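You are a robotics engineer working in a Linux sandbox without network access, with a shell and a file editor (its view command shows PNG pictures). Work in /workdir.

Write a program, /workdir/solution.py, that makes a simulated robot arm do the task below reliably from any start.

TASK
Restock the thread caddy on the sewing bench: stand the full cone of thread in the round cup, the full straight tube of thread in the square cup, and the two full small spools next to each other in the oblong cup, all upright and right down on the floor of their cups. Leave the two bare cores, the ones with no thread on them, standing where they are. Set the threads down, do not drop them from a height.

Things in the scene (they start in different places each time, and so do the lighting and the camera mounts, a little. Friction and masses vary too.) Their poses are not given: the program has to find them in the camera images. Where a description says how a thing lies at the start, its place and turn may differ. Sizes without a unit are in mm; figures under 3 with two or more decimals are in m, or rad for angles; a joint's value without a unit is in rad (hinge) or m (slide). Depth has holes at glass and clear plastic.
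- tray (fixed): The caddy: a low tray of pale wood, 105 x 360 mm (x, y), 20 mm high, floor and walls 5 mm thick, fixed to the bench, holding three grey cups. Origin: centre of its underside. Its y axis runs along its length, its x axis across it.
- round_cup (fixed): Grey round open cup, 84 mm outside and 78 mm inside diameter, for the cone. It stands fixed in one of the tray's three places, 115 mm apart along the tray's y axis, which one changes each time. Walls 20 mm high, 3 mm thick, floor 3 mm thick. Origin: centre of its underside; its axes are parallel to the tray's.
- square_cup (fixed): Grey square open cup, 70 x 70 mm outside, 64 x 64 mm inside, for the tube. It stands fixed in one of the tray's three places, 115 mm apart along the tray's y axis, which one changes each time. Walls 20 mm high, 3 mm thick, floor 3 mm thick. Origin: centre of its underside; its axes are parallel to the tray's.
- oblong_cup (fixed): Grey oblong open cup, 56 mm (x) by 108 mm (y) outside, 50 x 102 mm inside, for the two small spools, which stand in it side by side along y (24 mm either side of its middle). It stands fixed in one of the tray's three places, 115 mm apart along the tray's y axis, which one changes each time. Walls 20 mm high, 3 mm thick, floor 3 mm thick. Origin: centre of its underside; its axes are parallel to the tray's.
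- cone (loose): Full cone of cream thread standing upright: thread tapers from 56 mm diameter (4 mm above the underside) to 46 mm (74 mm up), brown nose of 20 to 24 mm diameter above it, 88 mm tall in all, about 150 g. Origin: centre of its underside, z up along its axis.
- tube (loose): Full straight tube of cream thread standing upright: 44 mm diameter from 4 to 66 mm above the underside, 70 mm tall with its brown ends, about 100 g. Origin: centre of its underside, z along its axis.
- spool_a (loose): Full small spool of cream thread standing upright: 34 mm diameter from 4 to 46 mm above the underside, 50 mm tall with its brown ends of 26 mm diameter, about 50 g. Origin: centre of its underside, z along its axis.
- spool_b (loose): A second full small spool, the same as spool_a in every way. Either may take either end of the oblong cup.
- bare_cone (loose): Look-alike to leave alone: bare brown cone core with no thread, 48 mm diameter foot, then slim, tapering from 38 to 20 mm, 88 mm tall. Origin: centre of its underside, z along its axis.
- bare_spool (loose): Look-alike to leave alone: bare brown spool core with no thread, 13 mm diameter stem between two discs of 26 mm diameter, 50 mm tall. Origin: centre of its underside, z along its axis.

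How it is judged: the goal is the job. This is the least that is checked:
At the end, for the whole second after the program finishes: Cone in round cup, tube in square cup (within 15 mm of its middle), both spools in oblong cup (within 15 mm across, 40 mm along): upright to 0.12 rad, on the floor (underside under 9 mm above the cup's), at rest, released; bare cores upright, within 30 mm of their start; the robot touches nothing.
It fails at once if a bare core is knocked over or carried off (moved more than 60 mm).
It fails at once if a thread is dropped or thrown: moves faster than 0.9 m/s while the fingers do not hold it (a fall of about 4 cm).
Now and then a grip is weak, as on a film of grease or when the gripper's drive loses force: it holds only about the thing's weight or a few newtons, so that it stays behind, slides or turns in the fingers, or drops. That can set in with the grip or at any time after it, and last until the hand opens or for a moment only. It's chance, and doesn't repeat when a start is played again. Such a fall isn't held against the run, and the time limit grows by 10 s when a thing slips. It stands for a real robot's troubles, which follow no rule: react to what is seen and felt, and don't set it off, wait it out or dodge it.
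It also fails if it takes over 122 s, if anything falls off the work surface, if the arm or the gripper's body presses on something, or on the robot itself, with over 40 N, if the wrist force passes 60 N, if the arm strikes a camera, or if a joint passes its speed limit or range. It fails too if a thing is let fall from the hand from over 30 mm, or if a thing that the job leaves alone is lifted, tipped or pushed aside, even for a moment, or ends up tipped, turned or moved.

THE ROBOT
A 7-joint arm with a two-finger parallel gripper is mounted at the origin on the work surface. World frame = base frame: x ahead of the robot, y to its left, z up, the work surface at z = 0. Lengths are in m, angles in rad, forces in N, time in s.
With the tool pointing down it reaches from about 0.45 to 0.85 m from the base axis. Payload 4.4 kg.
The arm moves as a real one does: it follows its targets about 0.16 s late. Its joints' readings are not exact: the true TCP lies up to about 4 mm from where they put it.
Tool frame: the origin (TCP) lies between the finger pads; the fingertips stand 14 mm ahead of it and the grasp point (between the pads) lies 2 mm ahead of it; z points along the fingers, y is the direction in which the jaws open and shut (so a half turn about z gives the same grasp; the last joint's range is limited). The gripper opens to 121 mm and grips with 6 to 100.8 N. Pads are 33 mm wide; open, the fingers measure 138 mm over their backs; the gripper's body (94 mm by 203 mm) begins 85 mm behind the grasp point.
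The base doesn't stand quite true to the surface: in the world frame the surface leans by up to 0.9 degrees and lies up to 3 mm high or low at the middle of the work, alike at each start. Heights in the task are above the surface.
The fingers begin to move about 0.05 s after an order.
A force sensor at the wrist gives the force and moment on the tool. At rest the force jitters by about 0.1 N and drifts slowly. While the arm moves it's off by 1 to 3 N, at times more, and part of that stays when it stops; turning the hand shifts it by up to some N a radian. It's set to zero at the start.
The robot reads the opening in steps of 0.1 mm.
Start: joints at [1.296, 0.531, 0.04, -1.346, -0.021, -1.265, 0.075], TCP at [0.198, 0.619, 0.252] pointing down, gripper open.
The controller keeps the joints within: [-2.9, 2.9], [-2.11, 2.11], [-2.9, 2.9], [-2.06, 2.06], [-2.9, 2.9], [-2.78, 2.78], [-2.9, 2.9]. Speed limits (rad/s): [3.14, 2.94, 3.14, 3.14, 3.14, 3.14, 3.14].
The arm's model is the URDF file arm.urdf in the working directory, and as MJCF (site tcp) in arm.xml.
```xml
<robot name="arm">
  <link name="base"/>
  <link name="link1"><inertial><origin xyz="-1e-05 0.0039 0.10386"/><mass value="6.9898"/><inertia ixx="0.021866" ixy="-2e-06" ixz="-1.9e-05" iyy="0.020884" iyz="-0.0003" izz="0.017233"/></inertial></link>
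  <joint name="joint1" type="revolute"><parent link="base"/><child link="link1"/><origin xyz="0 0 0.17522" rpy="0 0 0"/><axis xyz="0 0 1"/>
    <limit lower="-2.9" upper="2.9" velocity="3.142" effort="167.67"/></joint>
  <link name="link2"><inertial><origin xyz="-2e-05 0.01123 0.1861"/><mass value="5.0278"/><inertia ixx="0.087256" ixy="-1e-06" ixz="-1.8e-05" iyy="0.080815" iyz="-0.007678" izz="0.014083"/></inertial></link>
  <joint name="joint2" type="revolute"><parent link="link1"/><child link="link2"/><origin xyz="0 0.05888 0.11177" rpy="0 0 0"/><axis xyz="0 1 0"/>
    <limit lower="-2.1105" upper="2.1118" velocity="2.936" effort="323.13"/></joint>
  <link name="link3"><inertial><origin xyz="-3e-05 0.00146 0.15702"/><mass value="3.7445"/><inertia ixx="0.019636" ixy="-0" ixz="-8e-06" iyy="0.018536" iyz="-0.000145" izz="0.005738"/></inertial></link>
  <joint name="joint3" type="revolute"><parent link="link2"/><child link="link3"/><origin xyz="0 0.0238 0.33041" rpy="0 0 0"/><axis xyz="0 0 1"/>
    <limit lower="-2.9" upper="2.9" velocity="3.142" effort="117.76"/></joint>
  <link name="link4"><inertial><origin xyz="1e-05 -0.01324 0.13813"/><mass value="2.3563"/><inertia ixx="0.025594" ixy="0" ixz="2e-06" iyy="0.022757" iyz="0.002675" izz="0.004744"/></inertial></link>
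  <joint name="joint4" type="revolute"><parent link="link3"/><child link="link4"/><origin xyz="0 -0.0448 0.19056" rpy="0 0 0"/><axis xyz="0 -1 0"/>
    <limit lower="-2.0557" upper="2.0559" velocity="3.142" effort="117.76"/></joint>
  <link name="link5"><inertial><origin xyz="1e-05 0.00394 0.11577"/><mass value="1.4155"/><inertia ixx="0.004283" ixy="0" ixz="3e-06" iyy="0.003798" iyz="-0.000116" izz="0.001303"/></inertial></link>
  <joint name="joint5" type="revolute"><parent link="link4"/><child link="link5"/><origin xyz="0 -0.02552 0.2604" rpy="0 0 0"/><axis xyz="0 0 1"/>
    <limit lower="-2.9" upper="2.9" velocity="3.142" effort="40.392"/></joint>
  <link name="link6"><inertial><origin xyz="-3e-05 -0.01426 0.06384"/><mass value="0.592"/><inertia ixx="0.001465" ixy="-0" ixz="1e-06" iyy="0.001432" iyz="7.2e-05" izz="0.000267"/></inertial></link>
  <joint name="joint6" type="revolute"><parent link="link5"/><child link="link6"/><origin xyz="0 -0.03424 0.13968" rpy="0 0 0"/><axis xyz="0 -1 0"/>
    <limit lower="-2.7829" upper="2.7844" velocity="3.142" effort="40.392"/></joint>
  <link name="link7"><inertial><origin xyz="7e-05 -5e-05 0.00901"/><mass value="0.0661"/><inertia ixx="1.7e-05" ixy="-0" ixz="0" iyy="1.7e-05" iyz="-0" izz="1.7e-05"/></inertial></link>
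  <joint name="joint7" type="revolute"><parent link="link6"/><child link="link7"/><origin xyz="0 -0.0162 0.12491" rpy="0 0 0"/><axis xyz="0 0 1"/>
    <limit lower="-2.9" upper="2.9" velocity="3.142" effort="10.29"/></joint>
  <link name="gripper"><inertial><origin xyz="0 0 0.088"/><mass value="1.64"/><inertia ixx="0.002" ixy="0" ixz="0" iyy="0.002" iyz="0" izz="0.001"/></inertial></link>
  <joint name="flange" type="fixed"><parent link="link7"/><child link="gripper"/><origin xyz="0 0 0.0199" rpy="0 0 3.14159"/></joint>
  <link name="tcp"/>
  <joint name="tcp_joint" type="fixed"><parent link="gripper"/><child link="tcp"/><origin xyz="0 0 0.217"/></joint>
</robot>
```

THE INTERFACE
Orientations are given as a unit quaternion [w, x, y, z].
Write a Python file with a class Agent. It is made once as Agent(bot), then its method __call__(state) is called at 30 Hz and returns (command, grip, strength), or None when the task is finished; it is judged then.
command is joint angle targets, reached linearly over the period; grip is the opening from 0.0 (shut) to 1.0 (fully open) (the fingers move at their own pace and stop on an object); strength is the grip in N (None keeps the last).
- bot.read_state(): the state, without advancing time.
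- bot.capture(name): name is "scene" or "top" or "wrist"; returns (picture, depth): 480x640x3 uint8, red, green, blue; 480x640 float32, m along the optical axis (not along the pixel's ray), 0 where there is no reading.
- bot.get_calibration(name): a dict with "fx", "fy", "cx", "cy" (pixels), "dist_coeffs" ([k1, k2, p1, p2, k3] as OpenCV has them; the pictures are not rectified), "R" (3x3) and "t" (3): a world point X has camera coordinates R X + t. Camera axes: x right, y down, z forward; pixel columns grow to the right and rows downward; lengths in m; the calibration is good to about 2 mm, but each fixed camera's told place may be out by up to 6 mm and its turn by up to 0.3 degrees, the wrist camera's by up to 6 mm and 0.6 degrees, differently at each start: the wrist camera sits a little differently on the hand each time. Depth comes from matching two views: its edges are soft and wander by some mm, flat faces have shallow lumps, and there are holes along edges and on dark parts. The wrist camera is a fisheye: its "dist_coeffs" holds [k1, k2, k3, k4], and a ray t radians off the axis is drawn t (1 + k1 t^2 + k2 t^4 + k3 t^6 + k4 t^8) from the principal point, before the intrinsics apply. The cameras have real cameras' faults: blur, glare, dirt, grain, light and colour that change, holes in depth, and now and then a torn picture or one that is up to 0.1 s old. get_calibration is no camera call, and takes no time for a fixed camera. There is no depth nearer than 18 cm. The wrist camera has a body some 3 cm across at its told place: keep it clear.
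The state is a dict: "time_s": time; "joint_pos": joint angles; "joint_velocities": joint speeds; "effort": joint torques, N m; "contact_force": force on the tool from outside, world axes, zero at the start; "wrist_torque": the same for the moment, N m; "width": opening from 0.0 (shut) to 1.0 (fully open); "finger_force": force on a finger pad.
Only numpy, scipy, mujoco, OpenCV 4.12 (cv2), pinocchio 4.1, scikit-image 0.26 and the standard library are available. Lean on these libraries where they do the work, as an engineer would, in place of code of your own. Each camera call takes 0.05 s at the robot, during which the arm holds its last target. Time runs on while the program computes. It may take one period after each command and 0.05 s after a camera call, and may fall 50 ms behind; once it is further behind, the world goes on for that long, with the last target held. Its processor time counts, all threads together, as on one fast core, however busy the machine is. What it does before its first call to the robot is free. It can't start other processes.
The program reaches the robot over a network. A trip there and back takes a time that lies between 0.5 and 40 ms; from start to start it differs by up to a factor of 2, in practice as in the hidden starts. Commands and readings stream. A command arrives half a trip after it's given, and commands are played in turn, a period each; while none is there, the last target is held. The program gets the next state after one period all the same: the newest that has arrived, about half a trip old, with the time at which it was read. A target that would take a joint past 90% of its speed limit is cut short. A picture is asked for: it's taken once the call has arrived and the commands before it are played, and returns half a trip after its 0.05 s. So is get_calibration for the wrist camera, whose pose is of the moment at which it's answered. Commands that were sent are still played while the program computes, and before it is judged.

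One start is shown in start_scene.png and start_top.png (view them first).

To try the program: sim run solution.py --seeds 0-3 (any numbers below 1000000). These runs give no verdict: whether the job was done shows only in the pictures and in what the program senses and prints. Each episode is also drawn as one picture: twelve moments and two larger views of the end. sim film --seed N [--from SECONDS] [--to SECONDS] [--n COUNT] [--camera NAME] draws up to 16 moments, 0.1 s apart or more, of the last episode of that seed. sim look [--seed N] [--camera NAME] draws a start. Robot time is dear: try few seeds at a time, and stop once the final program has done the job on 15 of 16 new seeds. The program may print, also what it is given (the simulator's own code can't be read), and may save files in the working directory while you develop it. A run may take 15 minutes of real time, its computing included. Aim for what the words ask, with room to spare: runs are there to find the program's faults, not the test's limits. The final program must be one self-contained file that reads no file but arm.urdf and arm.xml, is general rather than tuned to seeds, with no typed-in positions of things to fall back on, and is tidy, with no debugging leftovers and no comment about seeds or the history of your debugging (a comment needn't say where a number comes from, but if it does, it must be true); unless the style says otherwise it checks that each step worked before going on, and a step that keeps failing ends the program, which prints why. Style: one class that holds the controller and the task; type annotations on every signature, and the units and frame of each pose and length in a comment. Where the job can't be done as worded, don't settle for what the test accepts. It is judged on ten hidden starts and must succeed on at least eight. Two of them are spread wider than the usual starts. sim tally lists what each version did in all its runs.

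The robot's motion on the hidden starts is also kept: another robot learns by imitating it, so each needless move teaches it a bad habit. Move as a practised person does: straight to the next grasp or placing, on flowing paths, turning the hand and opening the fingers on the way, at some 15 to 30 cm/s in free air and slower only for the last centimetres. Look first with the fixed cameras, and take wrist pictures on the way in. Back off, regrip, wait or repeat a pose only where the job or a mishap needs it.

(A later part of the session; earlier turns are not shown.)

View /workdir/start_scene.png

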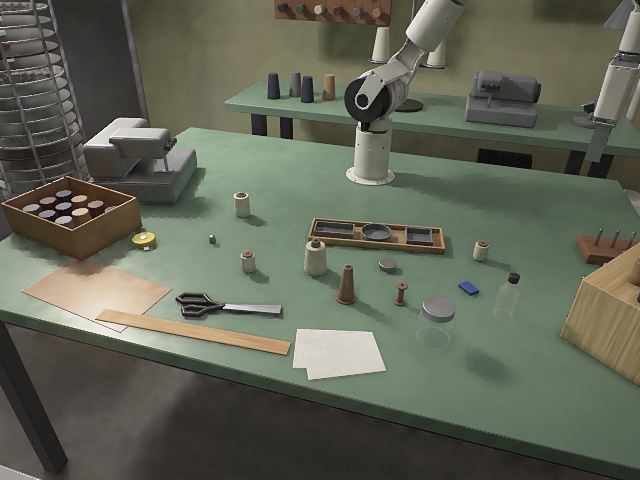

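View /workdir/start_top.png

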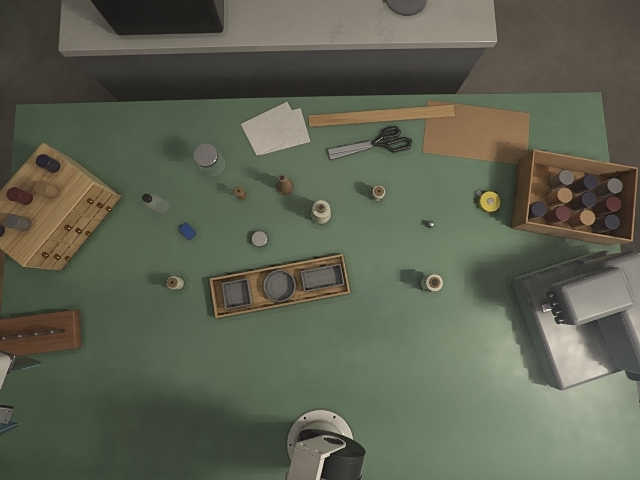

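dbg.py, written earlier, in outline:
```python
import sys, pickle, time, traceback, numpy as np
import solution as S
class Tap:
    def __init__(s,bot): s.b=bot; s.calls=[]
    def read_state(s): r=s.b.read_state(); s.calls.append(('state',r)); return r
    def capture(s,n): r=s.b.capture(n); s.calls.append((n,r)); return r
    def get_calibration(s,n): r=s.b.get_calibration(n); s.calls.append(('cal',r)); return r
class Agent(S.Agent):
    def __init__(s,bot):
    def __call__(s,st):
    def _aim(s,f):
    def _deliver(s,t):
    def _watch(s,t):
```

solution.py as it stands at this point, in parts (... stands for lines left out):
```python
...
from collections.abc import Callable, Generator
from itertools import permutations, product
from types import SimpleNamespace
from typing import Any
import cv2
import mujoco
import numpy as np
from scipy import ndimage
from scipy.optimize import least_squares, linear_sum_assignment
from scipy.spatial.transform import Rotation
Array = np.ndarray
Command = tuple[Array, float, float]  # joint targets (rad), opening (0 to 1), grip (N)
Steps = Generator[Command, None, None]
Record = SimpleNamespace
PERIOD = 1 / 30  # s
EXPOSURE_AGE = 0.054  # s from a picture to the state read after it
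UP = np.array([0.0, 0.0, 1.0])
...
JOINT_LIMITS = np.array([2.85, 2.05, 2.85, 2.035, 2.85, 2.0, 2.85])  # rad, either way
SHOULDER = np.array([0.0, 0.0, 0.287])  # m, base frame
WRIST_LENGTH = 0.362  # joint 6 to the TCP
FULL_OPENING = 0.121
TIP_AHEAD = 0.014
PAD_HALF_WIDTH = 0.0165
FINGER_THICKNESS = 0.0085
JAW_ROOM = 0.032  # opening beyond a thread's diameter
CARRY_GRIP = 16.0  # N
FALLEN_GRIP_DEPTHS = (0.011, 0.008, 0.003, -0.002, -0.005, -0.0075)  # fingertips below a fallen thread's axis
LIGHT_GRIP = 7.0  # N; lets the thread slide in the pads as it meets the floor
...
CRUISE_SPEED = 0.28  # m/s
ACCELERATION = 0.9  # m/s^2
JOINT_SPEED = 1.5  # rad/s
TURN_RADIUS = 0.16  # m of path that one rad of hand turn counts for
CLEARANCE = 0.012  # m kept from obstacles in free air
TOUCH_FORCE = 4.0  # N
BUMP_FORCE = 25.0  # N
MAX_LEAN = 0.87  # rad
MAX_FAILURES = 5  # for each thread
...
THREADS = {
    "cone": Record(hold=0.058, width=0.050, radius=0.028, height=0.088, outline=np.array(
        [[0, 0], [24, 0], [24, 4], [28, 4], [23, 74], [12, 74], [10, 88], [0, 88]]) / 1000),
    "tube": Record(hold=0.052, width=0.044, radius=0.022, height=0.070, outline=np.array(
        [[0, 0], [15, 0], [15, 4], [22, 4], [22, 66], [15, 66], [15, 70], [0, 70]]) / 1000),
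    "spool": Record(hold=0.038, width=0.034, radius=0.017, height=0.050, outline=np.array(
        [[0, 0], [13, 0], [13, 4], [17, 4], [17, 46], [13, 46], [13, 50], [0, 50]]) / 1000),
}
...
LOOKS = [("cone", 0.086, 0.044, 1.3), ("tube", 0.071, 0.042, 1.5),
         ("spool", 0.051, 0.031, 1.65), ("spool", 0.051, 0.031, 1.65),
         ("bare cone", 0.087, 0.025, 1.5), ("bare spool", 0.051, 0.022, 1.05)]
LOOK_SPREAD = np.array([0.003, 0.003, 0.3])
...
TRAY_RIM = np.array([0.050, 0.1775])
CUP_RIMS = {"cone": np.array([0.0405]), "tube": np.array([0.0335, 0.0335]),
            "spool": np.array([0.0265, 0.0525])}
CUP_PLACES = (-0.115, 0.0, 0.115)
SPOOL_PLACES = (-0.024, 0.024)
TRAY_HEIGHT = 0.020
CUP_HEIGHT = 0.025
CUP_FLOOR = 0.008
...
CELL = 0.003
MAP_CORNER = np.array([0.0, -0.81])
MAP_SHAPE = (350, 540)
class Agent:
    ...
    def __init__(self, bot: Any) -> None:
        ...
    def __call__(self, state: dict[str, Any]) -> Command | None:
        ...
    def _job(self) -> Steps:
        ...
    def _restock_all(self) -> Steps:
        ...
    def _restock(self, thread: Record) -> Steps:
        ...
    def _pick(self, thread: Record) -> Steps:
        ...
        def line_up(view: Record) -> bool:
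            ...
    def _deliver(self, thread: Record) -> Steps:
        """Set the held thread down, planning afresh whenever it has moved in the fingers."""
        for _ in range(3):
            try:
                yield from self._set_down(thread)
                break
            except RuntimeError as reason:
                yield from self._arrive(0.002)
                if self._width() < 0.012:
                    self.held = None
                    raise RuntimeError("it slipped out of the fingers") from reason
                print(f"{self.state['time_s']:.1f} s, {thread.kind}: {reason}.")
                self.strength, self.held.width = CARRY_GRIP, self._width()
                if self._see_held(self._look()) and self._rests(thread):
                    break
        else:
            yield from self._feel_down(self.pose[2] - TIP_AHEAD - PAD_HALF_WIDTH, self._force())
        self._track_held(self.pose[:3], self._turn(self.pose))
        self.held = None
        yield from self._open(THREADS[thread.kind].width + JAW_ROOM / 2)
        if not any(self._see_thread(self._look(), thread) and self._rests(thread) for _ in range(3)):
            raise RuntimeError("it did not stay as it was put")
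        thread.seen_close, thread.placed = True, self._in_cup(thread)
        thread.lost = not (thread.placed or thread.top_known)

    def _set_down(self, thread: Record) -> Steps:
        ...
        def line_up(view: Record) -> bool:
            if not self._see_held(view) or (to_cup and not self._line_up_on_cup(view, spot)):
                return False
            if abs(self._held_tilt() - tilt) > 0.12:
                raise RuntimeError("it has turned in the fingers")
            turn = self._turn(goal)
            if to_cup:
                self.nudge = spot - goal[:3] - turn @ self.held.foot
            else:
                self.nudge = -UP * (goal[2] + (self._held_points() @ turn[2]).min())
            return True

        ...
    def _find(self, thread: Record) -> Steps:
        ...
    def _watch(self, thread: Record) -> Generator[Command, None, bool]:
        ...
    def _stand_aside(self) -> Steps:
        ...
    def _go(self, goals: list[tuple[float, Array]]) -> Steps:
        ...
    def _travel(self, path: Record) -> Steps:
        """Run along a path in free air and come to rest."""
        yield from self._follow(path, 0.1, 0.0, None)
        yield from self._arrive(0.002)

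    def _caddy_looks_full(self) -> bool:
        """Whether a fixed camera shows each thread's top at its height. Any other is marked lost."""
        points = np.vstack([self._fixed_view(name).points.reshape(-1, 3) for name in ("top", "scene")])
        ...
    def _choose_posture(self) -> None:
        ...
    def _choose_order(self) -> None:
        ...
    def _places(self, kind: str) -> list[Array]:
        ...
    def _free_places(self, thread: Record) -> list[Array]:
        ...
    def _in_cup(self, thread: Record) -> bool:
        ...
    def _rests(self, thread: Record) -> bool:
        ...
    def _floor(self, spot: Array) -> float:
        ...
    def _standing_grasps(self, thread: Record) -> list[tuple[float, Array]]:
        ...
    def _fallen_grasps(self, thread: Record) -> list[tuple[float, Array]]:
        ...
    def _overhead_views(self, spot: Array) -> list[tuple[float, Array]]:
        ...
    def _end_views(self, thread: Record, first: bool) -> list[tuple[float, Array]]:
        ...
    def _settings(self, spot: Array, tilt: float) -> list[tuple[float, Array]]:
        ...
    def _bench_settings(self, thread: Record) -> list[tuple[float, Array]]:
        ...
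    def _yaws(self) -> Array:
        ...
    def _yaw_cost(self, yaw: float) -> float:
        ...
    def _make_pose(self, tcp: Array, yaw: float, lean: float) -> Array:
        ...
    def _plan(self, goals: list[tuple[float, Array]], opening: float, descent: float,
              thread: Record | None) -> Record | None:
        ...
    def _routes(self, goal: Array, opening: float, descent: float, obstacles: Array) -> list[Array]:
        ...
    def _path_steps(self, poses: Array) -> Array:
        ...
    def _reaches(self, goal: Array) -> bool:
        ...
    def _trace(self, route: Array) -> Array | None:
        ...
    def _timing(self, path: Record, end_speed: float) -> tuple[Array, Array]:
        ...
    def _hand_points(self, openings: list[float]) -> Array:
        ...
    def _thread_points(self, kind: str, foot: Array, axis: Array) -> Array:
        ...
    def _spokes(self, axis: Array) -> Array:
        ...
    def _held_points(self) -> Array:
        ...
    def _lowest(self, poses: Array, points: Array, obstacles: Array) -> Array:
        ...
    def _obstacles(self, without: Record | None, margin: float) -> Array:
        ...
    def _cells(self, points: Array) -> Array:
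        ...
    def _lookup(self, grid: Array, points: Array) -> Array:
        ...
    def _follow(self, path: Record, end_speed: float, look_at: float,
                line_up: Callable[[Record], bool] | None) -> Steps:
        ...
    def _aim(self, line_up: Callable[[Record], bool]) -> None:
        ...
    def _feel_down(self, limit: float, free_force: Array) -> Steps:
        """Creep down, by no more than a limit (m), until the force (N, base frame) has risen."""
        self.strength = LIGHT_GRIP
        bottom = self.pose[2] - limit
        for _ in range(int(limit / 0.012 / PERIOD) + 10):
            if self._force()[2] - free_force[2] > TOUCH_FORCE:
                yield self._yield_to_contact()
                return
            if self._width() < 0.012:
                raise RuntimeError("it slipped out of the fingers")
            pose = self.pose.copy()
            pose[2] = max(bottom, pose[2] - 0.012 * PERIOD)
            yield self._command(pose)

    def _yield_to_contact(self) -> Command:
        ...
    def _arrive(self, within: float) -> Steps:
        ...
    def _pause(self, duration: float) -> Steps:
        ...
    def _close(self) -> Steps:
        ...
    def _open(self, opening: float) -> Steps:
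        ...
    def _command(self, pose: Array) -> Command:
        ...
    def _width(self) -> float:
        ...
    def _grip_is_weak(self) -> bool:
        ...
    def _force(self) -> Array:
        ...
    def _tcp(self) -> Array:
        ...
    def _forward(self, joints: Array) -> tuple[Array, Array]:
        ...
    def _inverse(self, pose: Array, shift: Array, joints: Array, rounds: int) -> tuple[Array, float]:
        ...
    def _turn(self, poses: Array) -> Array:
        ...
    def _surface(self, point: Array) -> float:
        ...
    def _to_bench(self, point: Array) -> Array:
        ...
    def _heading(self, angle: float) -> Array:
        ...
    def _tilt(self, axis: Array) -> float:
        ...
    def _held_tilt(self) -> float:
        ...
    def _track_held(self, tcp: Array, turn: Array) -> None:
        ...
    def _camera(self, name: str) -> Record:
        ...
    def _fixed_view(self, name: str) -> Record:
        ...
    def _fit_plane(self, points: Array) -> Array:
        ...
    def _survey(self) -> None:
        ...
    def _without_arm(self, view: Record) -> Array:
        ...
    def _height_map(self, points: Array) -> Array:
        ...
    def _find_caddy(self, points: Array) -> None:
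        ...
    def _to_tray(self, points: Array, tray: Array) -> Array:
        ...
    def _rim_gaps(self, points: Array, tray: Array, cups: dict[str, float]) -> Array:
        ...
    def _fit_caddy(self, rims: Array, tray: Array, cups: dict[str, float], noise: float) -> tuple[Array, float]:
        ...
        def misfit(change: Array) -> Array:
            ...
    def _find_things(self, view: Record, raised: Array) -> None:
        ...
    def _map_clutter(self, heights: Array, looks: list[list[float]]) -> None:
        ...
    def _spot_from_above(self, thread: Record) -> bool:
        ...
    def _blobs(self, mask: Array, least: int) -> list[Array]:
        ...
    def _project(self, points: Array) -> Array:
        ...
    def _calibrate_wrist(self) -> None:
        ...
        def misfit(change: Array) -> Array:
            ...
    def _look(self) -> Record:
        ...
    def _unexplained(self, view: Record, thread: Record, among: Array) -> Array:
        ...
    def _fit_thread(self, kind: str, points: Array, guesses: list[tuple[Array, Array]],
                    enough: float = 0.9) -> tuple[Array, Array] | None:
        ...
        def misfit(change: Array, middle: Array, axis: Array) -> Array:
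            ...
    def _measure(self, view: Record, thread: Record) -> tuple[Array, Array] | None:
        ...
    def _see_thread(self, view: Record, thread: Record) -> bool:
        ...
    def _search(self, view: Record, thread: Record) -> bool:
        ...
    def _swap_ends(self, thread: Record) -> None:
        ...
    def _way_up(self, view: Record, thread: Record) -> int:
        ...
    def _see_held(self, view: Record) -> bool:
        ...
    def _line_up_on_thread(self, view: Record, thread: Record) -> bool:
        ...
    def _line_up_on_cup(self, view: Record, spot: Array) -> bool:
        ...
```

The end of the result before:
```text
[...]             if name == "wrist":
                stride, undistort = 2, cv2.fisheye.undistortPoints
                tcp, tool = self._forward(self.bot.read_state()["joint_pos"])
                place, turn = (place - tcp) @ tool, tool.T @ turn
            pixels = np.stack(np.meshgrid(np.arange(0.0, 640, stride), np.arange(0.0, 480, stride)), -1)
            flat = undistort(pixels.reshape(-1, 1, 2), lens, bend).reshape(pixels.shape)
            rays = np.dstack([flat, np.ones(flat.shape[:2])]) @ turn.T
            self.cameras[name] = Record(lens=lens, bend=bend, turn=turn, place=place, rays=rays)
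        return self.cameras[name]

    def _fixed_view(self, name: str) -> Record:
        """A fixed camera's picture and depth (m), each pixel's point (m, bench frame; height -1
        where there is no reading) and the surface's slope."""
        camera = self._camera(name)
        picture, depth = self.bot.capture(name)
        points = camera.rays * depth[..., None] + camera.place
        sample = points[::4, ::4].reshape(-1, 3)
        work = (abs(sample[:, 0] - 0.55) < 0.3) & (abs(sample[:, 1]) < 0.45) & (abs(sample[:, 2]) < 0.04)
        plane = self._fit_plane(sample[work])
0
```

```bash
cd /workdir; python - <<'E'
s=open('solution.py').read()
def rep(a,b):
    global s
    assert s.count(a)==1,(s.count(a),a); s=s.replace(a,b)
rep('''            turn = self._turn(goal)
            if to_cup:''','''            self.opening = self._width() - 0.002  # should it slip now, the jaws won't shut over its top
            turn = self._turn(goal)
            if to_cup:''')
rep('''                yield from self._arrive(0.002)
                if self._width() < 0.012:
''','''                yield from self._arrive(0.002)
                if self.opening > 0:
                    self.opening = 0.0
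                    yield from self._pause(0.3 if self._grip_is_weak() else 0.0)
                if self._width() < 0.012:
''')
rep('''            if self._width() < 0.012:
                raise RuntimeError("it slipped out of the fingers")
            pose''','''            pose''')
open('solution.py','w').write(s)
E
cat > drop2.py <<'E'
# test harness: lets threads go during the final descent into the cup
import sys; sys.path.insert(0,'/workdir')
import dbg, numpy as np, solution as S
class Agent(dbg.Agent):
    n=0; done=(); loose=0
    def __call__(s,st):
        r=super().__call__(st)
        if r is None: return r
        if s.held and s.opening>0 and id(s.held.thread) not in s.done:
            s.n+=1
            if not s.done: print('%.2f'%st['time_s'],'ff %.1f w %.1f'%(st['finger_force'],s._width()*1e3),s.strength)
            if s.n==[14,2,4,6][len(s.done)]:
                s.done+=(id(s.held.thread),); s.n=0; s.loose=3*(len(s.done)>1); s.w=s._width(); print('%.1f DROP'%st['time_s'],s.held.thread.kind,s._tcp())
        if s.loose: s.loose-=1; r=(r[0],(s.w+.001)/.121,r[2])
        return r
E
sim run drop2.py --seeds 17-17 | grep -v "aim n 1 "
```

```text
seed 17: ran (33.32 s, 0.51 s of it while the program computed)
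  peaks (forces smoothed over 0.04 s; joint_speed as a share of its limit): {'wrist_N': 16.03, 'joint_speed': 0.47}
  printed:
    4.35 ff 15.9 w 48.7 16.0
    4.47 ff 15.9 w 48.7 16.0
    4.50 ff 15.9 w 48.7 16.0
    4.53 ff 15.9 w 48.7 16.0
    4.57 ff 15.9 w 48.7 16.0
    4.60 ff 15.9 w 48.7 16.0
    4.63 ff 15.9 w 48.7 16.0
    4.67 ff 15.9 w 48.7 16.0
    4.70 ff 15.9 w 48.7 16.0
    4.73 ff 15.9 w 48.7 16.0
    4.77 ff 15.9 w 48.7 16.0
    4.80 ff 15.9 w 48.7 16.0
    4.83 ff 15.9 w 48.7 16.0
    4.87 ff 15.9 w 48.7 7.0
    4.9 DROP cone [0.456 0.117 0.08 ]
      5.5 put cone True off [-0.   0.1  0. ] tilt 0.003
    8.8 DROP spool [0.465 0.031 0.09 ]
    9.5 s, spool: it slipped out of the fingers.
      10.3 watch True [0.452 0.017 0.015] [-0.545  0.052  0.837] True
      10.3 plan [ 0.436  0.019  0.044 -0.095 -0.14  -1.385] 0.02 s
      12.4 plan None 0.00 s
      12.4 plan [ 0.576 -0.087  0.033  1.523  0.439 -0.486] 0.03 s
    12.8 s, spool: the grip has gone weak.
      12.9 plan [ 0.578 -0.084  0.034  1.262  0.48  -0.486] 0.02 s
      15.6 put spool False off [ 124.3 -114.7   -8. ] tilt 0.007
      19.6 put spool True off [ 0.6 -1.   0. ] tilt 0.012
    23.5 DROP spool [ 0.451 -0.024  0.088]
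    24.2 s, spool: it slipped out of the fingers.
      24.9 watch True [ 0.445 -0.022  0.008] [0.013 0.014 1.   ] True
    29.6 DROP tube [ 0.446 -0.12   0.098]
    30.1 s, tube: the grip has gone weak.
      31.0 put tube True off [-1.  -0.1  0. ] tilt 0.004
    Done: the caddy is restocked.
    data/e1799215062984221 26 pictures
seed 17 drawn, picture: /workdir/pics/film_28_17.png
1 run
```

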